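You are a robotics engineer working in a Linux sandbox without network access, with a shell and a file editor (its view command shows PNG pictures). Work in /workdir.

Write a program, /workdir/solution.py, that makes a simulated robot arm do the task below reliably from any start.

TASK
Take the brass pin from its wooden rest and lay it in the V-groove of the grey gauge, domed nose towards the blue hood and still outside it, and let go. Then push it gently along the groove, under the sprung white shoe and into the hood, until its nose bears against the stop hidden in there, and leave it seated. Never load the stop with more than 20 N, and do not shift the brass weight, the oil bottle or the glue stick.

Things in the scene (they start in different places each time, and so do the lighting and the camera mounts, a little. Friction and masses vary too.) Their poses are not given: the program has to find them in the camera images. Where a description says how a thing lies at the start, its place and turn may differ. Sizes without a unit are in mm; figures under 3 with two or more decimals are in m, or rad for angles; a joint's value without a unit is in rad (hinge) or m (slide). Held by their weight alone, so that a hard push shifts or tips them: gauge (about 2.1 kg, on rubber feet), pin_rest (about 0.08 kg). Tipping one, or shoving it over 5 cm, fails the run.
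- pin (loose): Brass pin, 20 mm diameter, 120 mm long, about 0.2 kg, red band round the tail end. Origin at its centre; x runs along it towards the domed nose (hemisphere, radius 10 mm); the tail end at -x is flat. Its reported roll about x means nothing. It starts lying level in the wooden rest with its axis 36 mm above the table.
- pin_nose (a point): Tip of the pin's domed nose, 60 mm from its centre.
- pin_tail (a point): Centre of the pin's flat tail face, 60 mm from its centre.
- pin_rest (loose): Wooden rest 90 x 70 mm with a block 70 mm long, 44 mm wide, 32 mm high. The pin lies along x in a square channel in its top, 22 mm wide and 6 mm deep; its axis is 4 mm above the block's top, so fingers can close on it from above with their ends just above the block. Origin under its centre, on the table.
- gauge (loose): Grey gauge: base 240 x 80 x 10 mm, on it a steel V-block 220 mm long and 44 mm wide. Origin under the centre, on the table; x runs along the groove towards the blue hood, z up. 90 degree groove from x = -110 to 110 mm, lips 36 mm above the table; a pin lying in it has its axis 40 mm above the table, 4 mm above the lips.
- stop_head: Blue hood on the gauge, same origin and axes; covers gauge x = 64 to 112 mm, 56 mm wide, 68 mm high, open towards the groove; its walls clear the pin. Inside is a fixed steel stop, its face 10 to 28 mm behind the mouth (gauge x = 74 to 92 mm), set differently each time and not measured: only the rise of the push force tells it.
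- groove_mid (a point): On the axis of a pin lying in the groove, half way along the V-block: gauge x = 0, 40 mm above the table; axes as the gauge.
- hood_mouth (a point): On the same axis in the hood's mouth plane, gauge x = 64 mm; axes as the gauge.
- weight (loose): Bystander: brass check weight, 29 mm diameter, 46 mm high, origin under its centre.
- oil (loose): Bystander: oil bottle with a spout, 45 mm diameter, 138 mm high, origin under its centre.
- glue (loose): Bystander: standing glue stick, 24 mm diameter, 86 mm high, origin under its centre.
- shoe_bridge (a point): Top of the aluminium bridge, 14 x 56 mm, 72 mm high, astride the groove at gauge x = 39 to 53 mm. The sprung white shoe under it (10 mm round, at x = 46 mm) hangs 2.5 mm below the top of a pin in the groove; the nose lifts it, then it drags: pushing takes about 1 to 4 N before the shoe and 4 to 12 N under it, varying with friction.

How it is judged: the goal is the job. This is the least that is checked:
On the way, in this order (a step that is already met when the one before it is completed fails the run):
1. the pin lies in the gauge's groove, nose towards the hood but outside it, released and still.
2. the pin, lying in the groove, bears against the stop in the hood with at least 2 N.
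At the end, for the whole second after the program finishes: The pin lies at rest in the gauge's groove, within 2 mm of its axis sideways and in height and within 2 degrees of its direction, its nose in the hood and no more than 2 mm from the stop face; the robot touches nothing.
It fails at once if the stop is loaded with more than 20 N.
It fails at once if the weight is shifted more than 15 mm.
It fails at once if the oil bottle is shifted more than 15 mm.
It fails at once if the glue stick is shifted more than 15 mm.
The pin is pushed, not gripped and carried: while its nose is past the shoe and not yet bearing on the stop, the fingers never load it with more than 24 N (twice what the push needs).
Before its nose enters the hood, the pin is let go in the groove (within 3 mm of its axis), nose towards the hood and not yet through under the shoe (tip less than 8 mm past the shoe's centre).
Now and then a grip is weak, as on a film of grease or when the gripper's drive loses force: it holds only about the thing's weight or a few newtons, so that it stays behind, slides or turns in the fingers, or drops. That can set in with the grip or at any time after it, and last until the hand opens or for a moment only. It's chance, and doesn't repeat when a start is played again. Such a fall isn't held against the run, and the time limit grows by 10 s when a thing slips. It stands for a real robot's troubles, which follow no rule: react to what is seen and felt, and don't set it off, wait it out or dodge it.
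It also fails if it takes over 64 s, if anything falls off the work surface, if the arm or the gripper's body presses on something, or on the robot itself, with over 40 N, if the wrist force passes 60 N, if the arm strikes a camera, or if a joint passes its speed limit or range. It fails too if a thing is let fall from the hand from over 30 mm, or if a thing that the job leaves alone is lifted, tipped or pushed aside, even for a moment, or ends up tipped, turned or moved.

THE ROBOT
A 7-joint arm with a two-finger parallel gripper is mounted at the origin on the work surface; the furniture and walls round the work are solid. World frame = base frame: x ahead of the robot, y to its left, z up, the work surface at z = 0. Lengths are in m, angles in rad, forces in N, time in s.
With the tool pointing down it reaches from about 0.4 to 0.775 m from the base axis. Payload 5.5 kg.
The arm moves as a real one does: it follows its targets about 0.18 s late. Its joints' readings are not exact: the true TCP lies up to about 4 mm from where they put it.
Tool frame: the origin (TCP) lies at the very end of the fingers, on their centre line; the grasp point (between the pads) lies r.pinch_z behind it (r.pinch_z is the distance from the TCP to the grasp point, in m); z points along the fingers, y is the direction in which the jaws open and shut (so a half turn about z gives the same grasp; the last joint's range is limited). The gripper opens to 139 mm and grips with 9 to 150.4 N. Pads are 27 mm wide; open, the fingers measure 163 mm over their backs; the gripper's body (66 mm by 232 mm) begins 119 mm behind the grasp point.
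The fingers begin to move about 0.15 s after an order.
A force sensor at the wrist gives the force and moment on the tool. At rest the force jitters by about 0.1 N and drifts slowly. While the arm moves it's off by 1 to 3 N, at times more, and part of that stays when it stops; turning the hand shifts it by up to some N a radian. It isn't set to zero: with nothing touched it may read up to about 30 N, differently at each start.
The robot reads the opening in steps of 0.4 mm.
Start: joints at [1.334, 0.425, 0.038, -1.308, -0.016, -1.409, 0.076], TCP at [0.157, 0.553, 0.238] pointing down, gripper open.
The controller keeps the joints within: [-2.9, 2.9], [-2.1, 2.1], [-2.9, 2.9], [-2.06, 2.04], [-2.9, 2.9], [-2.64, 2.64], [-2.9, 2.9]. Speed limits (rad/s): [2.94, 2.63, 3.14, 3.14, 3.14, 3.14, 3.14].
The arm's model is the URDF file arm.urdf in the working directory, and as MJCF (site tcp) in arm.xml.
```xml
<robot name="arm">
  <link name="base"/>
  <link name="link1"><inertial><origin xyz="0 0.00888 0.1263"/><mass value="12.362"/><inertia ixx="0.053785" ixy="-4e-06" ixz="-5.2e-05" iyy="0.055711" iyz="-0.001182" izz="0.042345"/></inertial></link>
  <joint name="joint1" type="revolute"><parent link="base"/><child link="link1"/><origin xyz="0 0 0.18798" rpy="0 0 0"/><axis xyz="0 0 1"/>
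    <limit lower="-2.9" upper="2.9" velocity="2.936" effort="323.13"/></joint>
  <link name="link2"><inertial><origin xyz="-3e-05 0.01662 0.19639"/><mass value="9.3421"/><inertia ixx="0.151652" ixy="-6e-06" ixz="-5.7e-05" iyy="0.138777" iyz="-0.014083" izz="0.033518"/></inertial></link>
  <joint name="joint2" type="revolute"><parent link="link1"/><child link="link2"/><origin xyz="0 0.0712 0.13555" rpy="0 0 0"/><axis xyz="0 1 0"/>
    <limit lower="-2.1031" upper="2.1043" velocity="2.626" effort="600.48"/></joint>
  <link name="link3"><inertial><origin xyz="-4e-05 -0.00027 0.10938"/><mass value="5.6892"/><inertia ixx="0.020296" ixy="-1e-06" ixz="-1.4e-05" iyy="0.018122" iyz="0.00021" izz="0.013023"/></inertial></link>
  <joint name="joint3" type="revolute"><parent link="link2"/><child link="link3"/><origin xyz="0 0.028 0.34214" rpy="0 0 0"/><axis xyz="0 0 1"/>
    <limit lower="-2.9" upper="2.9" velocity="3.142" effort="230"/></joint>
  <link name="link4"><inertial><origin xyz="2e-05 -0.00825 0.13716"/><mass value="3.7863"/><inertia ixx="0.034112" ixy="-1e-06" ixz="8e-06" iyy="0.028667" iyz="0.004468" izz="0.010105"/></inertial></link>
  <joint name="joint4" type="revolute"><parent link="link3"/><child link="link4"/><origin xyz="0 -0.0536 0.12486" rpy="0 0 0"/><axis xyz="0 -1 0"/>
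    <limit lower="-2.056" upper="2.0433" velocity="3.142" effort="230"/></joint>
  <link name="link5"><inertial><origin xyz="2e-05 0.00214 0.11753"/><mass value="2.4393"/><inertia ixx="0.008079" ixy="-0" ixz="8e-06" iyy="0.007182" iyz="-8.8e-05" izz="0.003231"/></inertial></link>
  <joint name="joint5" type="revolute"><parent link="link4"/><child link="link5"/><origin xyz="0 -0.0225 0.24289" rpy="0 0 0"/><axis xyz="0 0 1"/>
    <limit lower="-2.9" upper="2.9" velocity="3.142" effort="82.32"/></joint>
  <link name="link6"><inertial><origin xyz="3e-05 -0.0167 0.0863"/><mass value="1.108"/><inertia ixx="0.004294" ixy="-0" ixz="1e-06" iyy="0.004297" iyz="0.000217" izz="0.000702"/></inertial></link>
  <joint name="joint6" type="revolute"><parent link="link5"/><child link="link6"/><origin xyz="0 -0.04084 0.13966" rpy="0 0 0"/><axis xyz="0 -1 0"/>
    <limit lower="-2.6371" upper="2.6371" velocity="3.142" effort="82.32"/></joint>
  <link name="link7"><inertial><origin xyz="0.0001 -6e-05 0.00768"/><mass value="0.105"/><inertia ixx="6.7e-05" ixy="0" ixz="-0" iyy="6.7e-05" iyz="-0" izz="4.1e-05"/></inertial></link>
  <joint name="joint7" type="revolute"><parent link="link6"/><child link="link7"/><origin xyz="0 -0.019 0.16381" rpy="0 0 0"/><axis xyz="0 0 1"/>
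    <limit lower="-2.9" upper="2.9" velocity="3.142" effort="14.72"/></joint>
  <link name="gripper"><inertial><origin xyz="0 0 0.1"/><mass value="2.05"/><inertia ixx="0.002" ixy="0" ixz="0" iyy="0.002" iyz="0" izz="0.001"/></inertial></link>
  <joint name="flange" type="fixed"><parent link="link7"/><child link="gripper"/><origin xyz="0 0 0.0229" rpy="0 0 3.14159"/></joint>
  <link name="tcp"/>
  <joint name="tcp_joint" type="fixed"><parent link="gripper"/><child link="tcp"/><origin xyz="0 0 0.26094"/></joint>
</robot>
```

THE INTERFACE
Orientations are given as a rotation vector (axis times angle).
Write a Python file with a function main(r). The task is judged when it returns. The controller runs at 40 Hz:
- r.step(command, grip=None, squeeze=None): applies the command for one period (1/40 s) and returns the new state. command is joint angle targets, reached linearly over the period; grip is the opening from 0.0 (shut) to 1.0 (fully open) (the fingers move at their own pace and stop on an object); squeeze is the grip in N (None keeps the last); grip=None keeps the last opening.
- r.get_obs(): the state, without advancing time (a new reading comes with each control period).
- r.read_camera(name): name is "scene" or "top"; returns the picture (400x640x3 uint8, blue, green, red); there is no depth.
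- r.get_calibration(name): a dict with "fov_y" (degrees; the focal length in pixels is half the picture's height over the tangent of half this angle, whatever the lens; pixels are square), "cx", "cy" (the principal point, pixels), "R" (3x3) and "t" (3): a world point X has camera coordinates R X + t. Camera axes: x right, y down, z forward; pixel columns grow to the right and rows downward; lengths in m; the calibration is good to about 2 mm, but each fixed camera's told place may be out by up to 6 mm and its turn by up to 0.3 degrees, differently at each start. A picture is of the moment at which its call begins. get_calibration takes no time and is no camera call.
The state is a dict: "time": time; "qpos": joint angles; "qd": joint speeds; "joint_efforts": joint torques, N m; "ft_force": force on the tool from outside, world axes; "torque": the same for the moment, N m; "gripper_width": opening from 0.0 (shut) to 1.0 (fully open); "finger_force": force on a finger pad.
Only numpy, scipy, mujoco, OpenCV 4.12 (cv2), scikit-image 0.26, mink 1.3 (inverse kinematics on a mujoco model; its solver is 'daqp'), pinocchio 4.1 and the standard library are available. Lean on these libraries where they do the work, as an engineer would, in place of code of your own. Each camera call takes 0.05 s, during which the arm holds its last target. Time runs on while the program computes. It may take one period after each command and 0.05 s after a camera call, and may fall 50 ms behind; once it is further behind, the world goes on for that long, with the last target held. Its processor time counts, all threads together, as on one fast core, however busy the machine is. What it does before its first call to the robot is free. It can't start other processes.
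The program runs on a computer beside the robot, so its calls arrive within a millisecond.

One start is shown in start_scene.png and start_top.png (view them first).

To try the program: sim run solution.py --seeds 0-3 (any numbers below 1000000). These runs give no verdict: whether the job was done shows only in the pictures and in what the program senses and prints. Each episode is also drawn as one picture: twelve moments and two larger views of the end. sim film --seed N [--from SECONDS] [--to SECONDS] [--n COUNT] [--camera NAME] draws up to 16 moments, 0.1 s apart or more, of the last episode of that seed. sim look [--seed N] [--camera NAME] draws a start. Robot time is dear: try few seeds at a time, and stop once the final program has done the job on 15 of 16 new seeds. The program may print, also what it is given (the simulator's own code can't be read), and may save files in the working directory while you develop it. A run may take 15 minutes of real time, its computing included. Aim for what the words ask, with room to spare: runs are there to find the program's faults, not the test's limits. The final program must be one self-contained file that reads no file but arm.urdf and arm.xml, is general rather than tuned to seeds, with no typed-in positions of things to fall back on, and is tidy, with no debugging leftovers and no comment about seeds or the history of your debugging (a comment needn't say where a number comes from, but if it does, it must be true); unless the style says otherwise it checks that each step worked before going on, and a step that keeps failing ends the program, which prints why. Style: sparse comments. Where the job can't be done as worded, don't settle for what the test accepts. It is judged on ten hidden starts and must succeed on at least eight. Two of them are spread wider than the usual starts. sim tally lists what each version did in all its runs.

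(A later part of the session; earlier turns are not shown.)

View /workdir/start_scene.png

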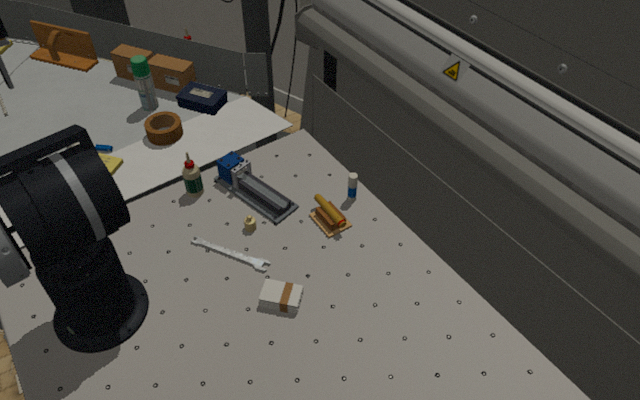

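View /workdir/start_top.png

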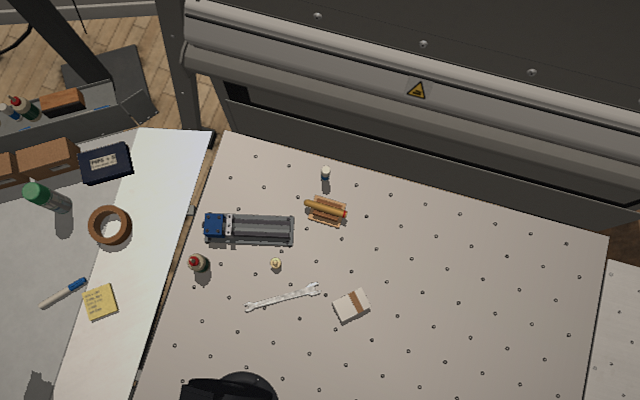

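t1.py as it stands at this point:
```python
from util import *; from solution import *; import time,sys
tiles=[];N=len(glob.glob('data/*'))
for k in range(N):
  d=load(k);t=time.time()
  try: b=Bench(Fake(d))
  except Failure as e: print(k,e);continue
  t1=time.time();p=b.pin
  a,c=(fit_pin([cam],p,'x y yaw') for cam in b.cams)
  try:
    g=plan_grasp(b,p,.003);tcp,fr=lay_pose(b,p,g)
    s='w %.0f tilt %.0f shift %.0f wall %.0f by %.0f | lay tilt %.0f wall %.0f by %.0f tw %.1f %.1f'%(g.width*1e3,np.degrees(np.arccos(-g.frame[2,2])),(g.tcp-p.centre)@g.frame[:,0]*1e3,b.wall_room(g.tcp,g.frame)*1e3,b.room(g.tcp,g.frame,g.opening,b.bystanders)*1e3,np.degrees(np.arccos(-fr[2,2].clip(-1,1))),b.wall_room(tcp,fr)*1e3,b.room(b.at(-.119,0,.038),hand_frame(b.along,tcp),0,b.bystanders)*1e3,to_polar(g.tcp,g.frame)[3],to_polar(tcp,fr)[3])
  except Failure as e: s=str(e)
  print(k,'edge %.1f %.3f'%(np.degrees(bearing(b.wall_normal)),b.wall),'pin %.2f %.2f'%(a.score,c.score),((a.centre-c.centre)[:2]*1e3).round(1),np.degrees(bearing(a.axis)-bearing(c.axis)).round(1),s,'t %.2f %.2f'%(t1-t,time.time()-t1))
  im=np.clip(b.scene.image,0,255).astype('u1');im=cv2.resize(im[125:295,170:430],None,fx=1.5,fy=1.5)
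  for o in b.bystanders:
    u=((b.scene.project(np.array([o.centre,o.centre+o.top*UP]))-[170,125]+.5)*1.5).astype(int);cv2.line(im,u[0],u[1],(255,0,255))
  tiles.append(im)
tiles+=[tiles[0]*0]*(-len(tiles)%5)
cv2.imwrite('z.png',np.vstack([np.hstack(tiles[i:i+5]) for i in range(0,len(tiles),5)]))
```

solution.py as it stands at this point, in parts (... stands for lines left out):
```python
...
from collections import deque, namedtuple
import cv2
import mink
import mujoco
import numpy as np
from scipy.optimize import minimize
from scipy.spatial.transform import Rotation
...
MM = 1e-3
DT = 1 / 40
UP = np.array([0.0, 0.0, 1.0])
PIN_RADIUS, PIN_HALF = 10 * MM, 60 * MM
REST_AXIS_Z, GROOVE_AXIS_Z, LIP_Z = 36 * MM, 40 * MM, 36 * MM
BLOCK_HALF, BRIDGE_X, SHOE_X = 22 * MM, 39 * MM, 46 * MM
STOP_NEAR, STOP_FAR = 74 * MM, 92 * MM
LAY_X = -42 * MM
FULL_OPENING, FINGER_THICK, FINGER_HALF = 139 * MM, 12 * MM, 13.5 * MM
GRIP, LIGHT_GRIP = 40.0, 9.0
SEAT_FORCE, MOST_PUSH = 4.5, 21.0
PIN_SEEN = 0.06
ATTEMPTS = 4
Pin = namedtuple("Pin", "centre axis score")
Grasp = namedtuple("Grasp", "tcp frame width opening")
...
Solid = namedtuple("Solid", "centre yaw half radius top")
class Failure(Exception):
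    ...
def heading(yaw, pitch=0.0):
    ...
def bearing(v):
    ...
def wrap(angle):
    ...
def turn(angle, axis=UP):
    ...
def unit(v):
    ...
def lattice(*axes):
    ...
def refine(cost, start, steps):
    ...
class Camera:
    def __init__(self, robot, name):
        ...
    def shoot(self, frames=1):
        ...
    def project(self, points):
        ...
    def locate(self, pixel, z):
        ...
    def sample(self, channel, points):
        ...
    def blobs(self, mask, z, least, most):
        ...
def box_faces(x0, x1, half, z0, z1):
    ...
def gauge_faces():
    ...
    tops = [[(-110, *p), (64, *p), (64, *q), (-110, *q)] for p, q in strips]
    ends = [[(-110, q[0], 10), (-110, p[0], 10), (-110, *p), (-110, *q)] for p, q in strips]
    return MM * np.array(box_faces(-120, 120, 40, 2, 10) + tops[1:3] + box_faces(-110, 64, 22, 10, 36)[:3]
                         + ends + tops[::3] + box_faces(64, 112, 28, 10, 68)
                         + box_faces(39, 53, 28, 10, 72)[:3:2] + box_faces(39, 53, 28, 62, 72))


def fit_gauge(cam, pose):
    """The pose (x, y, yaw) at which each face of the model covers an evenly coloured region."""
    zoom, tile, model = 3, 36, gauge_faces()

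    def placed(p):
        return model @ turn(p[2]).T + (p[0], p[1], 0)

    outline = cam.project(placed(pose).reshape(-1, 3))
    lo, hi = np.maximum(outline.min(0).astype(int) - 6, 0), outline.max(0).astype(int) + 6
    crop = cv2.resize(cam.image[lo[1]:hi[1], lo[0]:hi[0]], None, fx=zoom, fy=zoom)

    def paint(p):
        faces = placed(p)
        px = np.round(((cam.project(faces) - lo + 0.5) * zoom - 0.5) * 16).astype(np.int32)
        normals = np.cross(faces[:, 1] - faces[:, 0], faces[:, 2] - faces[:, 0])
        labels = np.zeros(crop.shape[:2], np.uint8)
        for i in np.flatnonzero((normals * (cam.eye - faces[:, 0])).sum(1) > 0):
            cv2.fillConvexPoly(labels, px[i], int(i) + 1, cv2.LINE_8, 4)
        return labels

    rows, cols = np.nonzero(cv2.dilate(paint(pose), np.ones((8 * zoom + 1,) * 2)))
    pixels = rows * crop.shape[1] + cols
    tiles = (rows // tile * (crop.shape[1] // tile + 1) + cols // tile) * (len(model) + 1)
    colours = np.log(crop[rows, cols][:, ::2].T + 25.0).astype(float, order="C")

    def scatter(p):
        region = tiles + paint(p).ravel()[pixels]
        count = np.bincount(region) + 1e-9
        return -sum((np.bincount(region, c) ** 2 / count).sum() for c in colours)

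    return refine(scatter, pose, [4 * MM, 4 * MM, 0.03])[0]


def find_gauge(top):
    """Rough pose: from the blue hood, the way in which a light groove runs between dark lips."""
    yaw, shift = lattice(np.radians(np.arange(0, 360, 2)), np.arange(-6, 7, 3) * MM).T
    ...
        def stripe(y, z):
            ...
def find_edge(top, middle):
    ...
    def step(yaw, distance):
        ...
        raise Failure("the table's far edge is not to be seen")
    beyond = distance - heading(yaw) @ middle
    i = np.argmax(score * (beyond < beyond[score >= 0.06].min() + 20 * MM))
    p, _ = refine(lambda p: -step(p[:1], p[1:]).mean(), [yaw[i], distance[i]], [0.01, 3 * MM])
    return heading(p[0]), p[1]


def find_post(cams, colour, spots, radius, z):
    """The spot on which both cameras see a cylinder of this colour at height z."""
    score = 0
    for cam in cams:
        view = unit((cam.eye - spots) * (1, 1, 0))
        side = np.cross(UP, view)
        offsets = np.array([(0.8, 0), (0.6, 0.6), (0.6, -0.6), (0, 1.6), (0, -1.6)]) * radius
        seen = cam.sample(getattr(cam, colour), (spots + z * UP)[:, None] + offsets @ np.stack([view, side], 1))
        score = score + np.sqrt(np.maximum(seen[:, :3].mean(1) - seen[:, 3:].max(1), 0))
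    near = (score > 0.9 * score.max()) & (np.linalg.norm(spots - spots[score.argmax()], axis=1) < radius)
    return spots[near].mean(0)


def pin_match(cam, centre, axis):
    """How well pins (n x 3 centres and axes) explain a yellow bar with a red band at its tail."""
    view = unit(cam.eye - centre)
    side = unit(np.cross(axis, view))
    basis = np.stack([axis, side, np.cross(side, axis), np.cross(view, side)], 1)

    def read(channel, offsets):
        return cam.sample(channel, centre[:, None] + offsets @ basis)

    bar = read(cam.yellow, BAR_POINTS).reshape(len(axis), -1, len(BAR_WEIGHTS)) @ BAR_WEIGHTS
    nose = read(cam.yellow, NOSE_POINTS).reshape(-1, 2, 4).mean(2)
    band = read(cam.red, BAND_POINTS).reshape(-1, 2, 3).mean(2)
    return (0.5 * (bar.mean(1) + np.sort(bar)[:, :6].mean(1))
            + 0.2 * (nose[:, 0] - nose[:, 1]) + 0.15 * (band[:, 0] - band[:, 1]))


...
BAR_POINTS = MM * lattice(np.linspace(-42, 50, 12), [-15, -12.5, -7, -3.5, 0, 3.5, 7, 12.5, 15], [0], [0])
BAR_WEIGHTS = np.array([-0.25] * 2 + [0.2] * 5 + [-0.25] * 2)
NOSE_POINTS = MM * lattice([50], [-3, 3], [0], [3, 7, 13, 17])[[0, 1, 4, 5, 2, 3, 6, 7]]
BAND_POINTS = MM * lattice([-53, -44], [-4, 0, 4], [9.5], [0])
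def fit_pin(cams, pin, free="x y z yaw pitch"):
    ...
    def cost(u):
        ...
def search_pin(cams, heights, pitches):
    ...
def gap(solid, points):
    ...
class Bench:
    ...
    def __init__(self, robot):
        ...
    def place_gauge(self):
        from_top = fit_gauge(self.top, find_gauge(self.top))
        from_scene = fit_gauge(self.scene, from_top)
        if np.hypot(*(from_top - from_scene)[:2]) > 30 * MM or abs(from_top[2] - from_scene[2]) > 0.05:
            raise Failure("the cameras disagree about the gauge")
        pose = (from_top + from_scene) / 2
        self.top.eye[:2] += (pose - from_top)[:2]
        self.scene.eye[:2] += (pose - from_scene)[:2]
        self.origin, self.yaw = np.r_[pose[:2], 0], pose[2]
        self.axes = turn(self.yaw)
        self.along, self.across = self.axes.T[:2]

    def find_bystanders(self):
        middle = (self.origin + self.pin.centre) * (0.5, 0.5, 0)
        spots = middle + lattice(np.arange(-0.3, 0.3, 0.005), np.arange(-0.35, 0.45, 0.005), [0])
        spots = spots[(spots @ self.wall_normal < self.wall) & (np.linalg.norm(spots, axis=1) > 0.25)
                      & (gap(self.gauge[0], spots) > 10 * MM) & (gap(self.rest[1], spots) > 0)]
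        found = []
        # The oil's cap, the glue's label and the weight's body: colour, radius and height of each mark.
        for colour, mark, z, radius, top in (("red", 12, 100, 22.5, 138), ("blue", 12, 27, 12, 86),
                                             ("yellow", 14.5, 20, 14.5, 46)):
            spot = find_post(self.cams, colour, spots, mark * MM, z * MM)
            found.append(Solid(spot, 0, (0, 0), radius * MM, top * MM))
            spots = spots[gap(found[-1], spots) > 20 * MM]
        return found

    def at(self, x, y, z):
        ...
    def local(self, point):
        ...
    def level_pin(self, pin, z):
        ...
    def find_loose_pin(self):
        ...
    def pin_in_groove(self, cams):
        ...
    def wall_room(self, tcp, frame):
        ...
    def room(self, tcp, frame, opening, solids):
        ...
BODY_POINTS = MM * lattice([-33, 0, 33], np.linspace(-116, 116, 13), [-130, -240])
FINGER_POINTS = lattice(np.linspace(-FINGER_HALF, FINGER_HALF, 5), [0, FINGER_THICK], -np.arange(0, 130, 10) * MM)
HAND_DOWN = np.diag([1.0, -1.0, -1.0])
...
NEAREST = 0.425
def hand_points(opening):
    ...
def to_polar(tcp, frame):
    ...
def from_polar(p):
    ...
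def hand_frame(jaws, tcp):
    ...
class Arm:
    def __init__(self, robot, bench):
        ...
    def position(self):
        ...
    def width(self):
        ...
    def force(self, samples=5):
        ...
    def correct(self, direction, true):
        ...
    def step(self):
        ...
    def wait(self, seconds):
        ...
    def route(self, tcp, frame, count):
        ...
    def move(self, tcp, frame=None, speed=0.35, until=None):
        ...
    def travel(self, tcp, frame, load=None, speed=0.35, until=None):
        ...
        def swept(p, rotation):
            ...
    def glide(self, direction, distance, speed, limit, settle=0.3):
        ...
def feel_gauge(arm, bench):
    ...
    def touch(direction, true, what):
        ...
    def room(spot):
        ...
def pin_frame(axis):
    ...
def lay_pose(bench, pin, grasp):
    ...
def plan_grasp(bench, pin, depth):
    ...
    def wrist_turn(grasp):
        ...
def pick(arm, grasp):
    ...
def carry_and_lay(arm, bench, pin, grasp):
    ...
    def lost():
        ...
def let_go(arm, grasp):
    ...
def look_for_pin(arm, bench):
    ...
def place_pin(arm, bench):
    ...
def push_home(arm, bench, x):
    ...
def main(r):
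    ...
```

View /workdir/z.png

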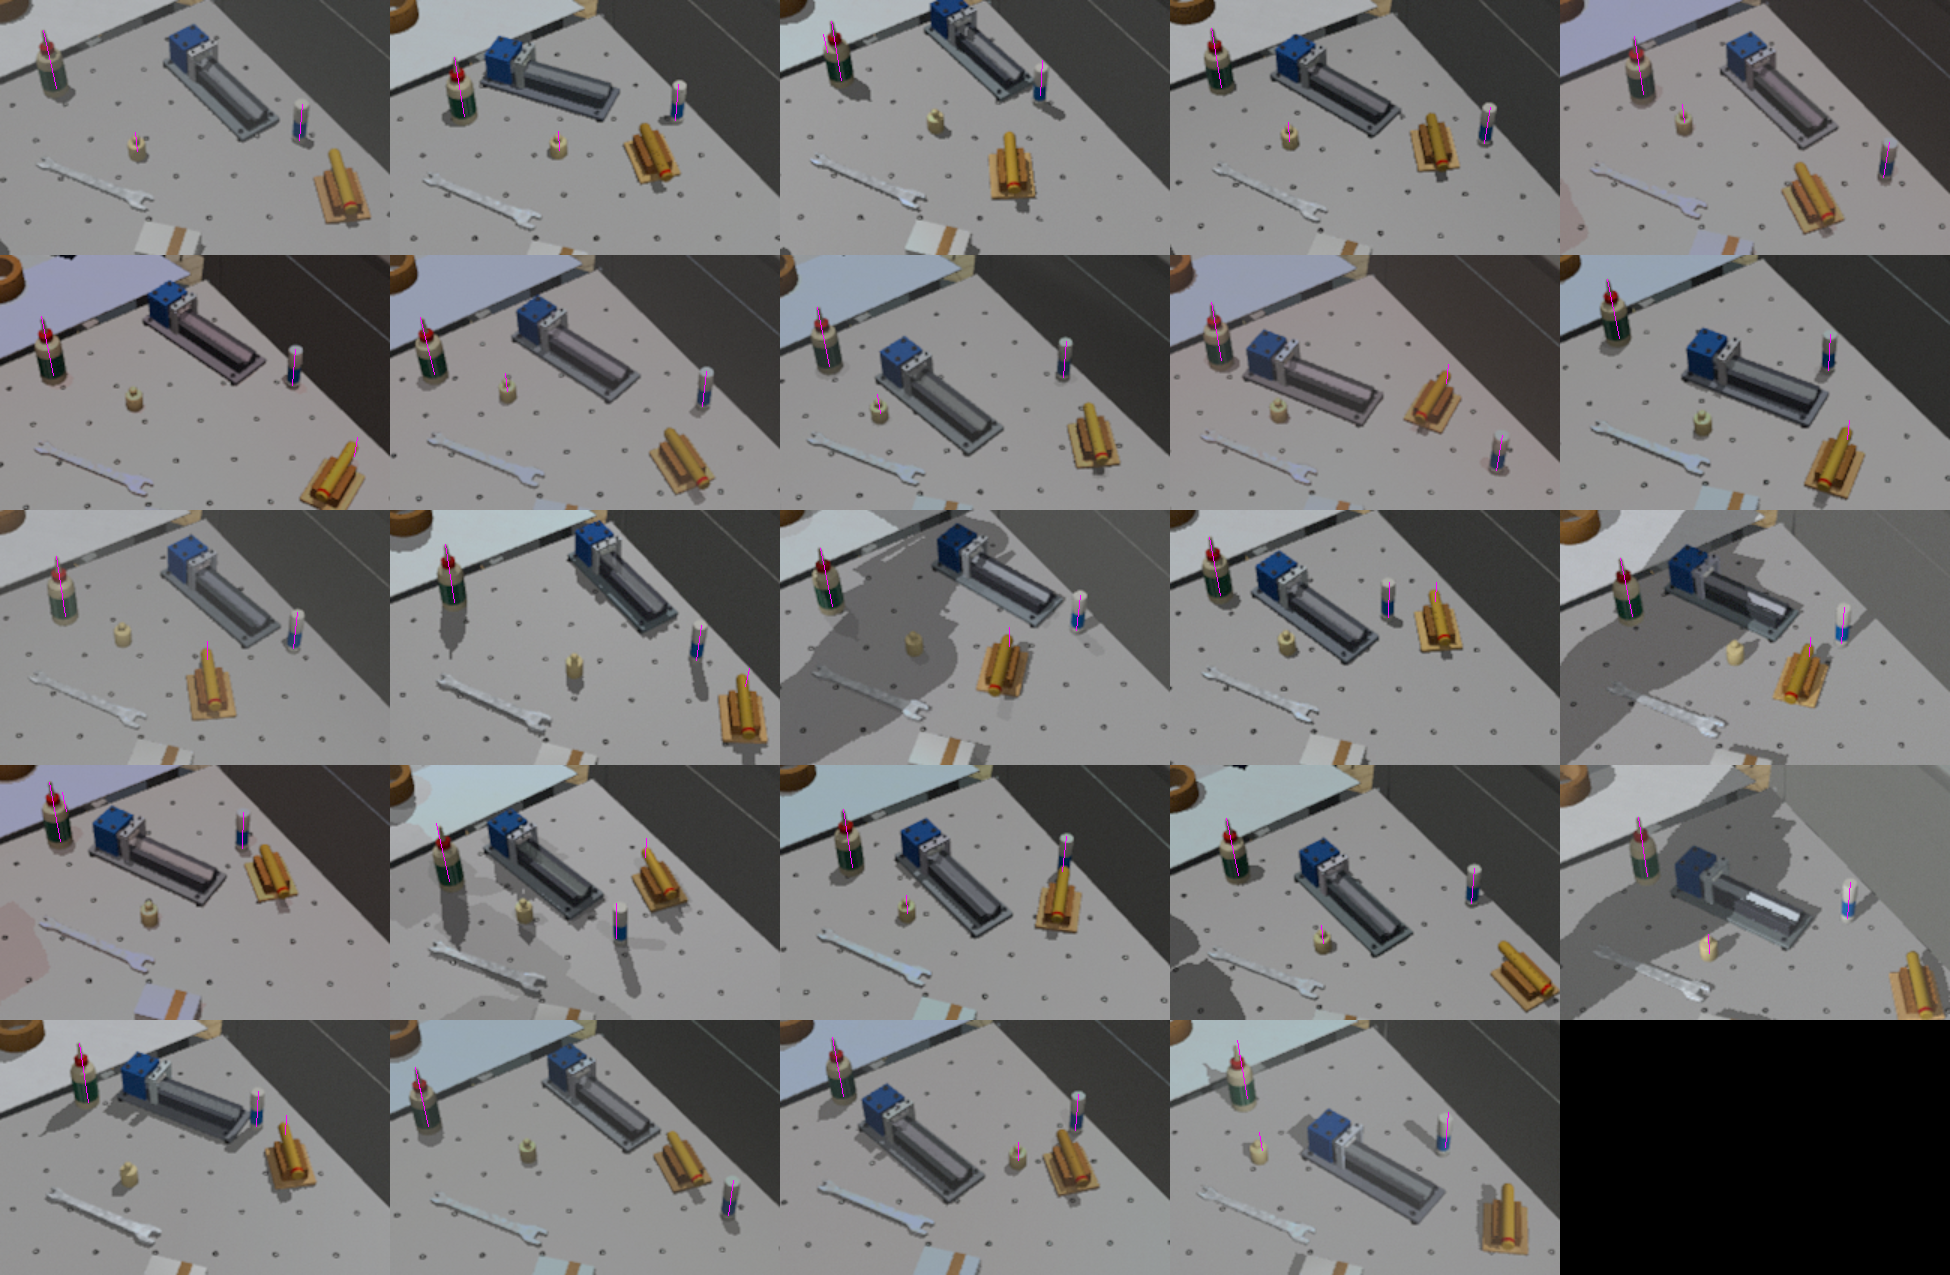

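```bash
cd /workdir; python - <<'E'
s=open('solution.py').read()
s=s.replace('''def fit_gauge(cam, pose):''','''def fit_gauge(cam, pose, doubt):''')
s=s.replace('''np.maximum(outline.min(0).astype(int) - 6, 0), outline.max(0).astype(int) + 6''','''np.maximum(outline.min(0).astype(int) - 8, 0), outline.max(0).astype(int) + 8''')
s=s.replace("np.ones((8 * zoom + 1,) * 2)","np.ones((12 * zoom + 1,) * 2)")
s=s.replace('''    return refine(scatter, pose, [4 * MM, 4 * MM, 0.03])[0]''','''    shifts = np.arange(-doubt, doubt + MM, 3 * MM)
    return refine(scatter, min(pose + lattice(shifts, shifts, [0]), key=scatter), [3 * MM, 3 * MM, 0.03])[0]''')
s=s.replace("find_gauge(self.top))","find_gauge(self.top), 9 * MM)").replace("fit_gauge(self.scene, from_top)","fit_gauge(self.scene, from_top, 21 * MM)")
a=s.index("def find_post");b=s.index("def pin_match")
s=s[:a]+'''def find_post(cams, colour, spots, radius, z):
    """The spot on which both cameras see a cylinder of this colour at height z."""
    score = 0
    for cam in cams:
        view = unit((cam.eye - spots) * (1, 1, 0))
        side = np.cross(UP, view)
        offsets = np.array([(0.8, 0), (0.6, 0.6), (0.6, -0.6), (0, 1.6), (0, -1.6)]) * radius
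        seen = cam.sample(getattr(cam, colour), (spots + z * UP)[:, None] + offsets @ np.stack([view, side], 1))
        score = score + np.maximum(seen[:, :3].mean(1) - np.maximum(seen[:, 3:].max(1), 0), 0)
    near = (score > 0.85 * score.max()) & (np.linalg.norm(spots - spots[score.argmax()], axis=1) < radius)
    return spots[near].mean(0)


'''+s[b:]
s=s.replace('''            spot = find_post(self.cams, colour, spots, mark * MM, z * MM)
            found.append(Solid(spot, 0, (0, 0), radius * MM, top * MM))
            spots = spots[gap(found[-1], spots) > 20 * MM]
''','''            if colour == "yellow":
                # Seen from aslant, the pin and the oil bottle are as yellow as the weight.
                for point in [found[0].centre + h * MM * UP for h in (20, 50, 80)] + [
                        self.pin.centre + d * MM * self.pin.axis for d in (-50, 0, 50)]:
                    behind = self.scene.locate(self.scene.project(point), z * MM)
                    spots = spots[np.linalg.norm((spots - behind)[:, :2], axis=1) > 35 * MM]
            spot = find_post(self.cams, colour, spots, mark * MM, z * MM)
            found.append(Solid(spot, 0, (0, 0), radius * MM, top * MM))
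''')
s=s.replace("np.arange(-0.3, 0.3, 0.005), np.arange(-0.35, 0.45, 0.005)","np.arange(-0.3, 0.3, 0.004), np.arange(-0.35, 0.45, 0.004)")
open('solution.py','w').write(s)
E
sed -i "s/,s,'t %.2f/,s,'glue',(b.local(b.bystanders[1].centre)[:2]*1e3).round(),'t %.2f/" t1.py; python t1.py
```

View /workdir/z.png

```text
0 edge -20.2 0.711 pin 0.17 0.20 [-0.4 -0.7] 0.1 w 120 tilt 0 shift 0 wall 13 by 36 | lay tilt 0 wall 84 by 35 tw -0.1 0.0 glue [-169.  -40.] t 0.41 0.07
1 edge -20.1 0.708 pin 0.13 0.20 [ 0.3 -0.9] 0.8 w 120 tilt 0 shift 0 wall 69 by 45 | lay tilt 0 wall 69 by 90 tw -0.1 0.4 glue [-233.  -13.] t 0.40 0.07
2 edge -20.0 0.710 pin 0.15 0.21 [-0.5 -1.4] 1.7 w 120 tilt 0 shift 0 wall 117 by 82 | lay tilt 0 wall 50 by 18 tw -0.2 -0.1 glue [-161.  -12.] t 0.38 0.06
3 edge -19.8 0.711 pin 0.15 0.22 [-1.1 -0.9] 0.6 w 120 tilt 0 shift 0 wall 53 by 78 | lay tilt 0 wall 119 by 137 tw -0.3 0.2 glue [-273.  -70.] t 0.42 0.07
4 edge -20.3 0.703 pin 0.16 0.20 [-0.9  1.5] 0.6 w 120 tilt 0 shift 0 wall 144 by 119 | lay tilt 0 wall 72 by 100 tw 0.2 0.1 glue [-242.  -29.] t 0.39 0.06
5 edge -20.3 0.708 pin 0.19 0.28 [-3.2  0.5] 0.1 w 120 tilt 15 shift -0 wall 2 by 133 | lay tilt 0 wall 36 by 48 tw -0.7 0.1 glue [-189.  -28.] t 0.38 0.06
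6 edge -19.8 0.713 pin 0.12 0.18 [-1.1 -1.5] -1.0 w 120 tilt 0 shift 0 wall 105 by 68 | lay tilt 0 wall 95 by 106 tw 0.2 0.2 glue [-240.  -58.] t 0.39 0.06
7 edge -20.0 0.710 pin 0.18 0.22 [ 0.6 -0.6] -0.3 w 120 tilt 0 shift 0 wall 6 by 67 | lay tilt 0 wall 189 by 161 tw -0.2 0.2 glue [-105. -198.] t 0.39 0.07
8 edge -20.1 0.713 pin 0.16 0.18 [-2.4 -3.5] 0.5 w 120 tilt 10 shift 0 wall 4 by 116 | lay tilt 0 wall 148 by 129 tw -0.9 0.5 glue [-349.   20.] t 0.40 0.07
9 edge -20.3 0.712 pin 0.15 0.24 [0.1 0.6] 1.9 w 120 tilt 0 shift 0 wall 77 by 124 | lay tilt 0 wall 92 by 69 tw -0.6 0.6 glue [-93. -93.] t 0.40 0.07
10 edge -20.1 0.711 pin 0.14 0.18 [0.6 0.7] 0.7 w 120 tilt 0 shift 0 wall 150 by 115 | lay tilt 0 wall 50 by 27 tw -0.2 0.1 glue [-169.  -22.] t 0.40 0.06
11 edge -19.9 0.702 pin 0.16 0.23 [-2.6 -4. ] -0.4 w 120 tilt 10 shift 0 wall 6 by 50 | lay tilt 0 wall 40 by 72 tw -0.2 -0.0 glue [-215.   -0.] t 0.36 0.07
12 edge -20.3 0.709 pin 0.16 0.22 [-0.7 -0.1] 0.0 w 120 tilt 0 shift 0 wall 106 by 91 | lay tilt 0 wall 18 by 32 tw -0.5 0.3 glue [-175.    2.] t 0.38 0.06
13 edge -19.8 0.708 pin 0.15 0.23 [-0.1 -1.7] -0.3 w 120 tilt 0 shift 0 wall 3 by 62 | lay tilt 0 wall 175 by 62 tw -0.3 0.2 glue [-94. -86.] t 0.40 0.07
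14 edge -20.2 0.711 pin 0.15 0.23 [-0.1 -0.2] -1.2 w 120 tilt nan shift 0 wall 90 by 31 | lay tilt 0 wall 97 by 70 tw -0.7 0.3 glue [-213.  -18.] t 0.42 0.07
15 edge -19.8 0.704 pin 0.17 0.20 [-0.3 -0.5] 0.3 w 120 tilt nan shift 0 wall 23 by 10 | lay tilt 0 wall 135 by 88 tw -0.2 0.4 glue [-103. -117.] t 0.40 0.07
16 edge -19.7 0.711 pin 0.15 0.20 [-0.1 -0.1] 0.4 w 120 tilt nan shift 0 wall 13 by 82 | lay tilt 0 wall 165 by 67 tw -0.2 0.0 glue [-210.   11.] t 0.39 0.07
17 edge -19.9 0.708 pin 0.18 0.32 [-0.9 -1.7] -0.1 w 20 tilt 12 shift 0 wall -2 by 65 | lay tilt 0 wall 94 by 117 tw 1.0 1.7 glue [ -88. -180.] t 0.41 0.07
18 edge -19.9 0.711 pin 0.14 0.25 [-1.1 -0.3] -0.7 w 120 tilt nan shift 0 wall 38 by 88 | lay tilt 0 wall 164 by 87 tw 0.4 0.1 glue [-130. -163.] t 0.40 0.06
19 edge -19.9 0.707 pin 0.15 0.21 [ 2.6 -1.6] 0.0 w 120 tilt 5 shift 0 wall 5 by 100 | lay tilt 0 wall 112 by 55 tw -0.1 0.5 glue [-166.  -70.] t 0.42 0.07
20 edge -19.8 0.716 pin 0.16 0.19 [ 1.8 -0.6] 2.1 w 120 tilt 0 shift 0 wall 9 by 18 | lay tilt 0 wall 64 by -2 tw -0.3 0.3 glue [-138.  -21.] t 0.40 0.07
21 edge -20.0 0.715 pin 0.16 0.19 [-1.1 -0.9] 0.3 w 120 tilt 0 shift 0 wall 25 by 22 | lay tilt 0 wall 63 by 169 tw -0.1 0.1 glue [-324.   11.] t 0.36 0.07
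22 edge -19.8 0.712 pin 0.09 0.16 [ 1.3 -0.9] 1.4 w 120 tilt 0 shift 0 wall 31 by 10 | lay tilt 0 wall 224 by 79 tw -0.1 0.2 glue [-150. -224.] t 0.40 0.07
23 edge -20.1 0.714 pin 0.14 0.18 [-2.1 -0.9] 1.0 w 120 tilt 10 shift -0 wall 7 by 95 | lay tilt 0 wall 117 by 93 tw -0.3 0.5 glue [ -68. -111.] t 0.45 0.07
/workdir/t1.py:11: RuntimeWarning: invalid value encountered in arccos
  s='w %.0f tilt %.0f shift %.0f wall %.0f by %.0f | lay tilt %.0f wall %.0f by %.0f tw %.1f %.1f'%(g.width*1e3,np.degrees(np.arccos(-g.frame[2,2])),(g.tcp-p.centre)@g.frame[:,0]*1e3,b.wall_room(g.tcp,g.frame)*1e3,b.room(g.tcp,g.frame,g.opening,b.bystanders)*1e3,np.degrees(np.arccos(-fr[2,2].clip(-1,1))),b.wall_room(tcp,fr)*1e3,b.room(b.at(-.119,0,.038),hand_frame(b.along,tcp),0,b.bystanders)*1e3,to_polar(g.tcp,g.frame)[3],to_polar(tcp,fr)[3])
```

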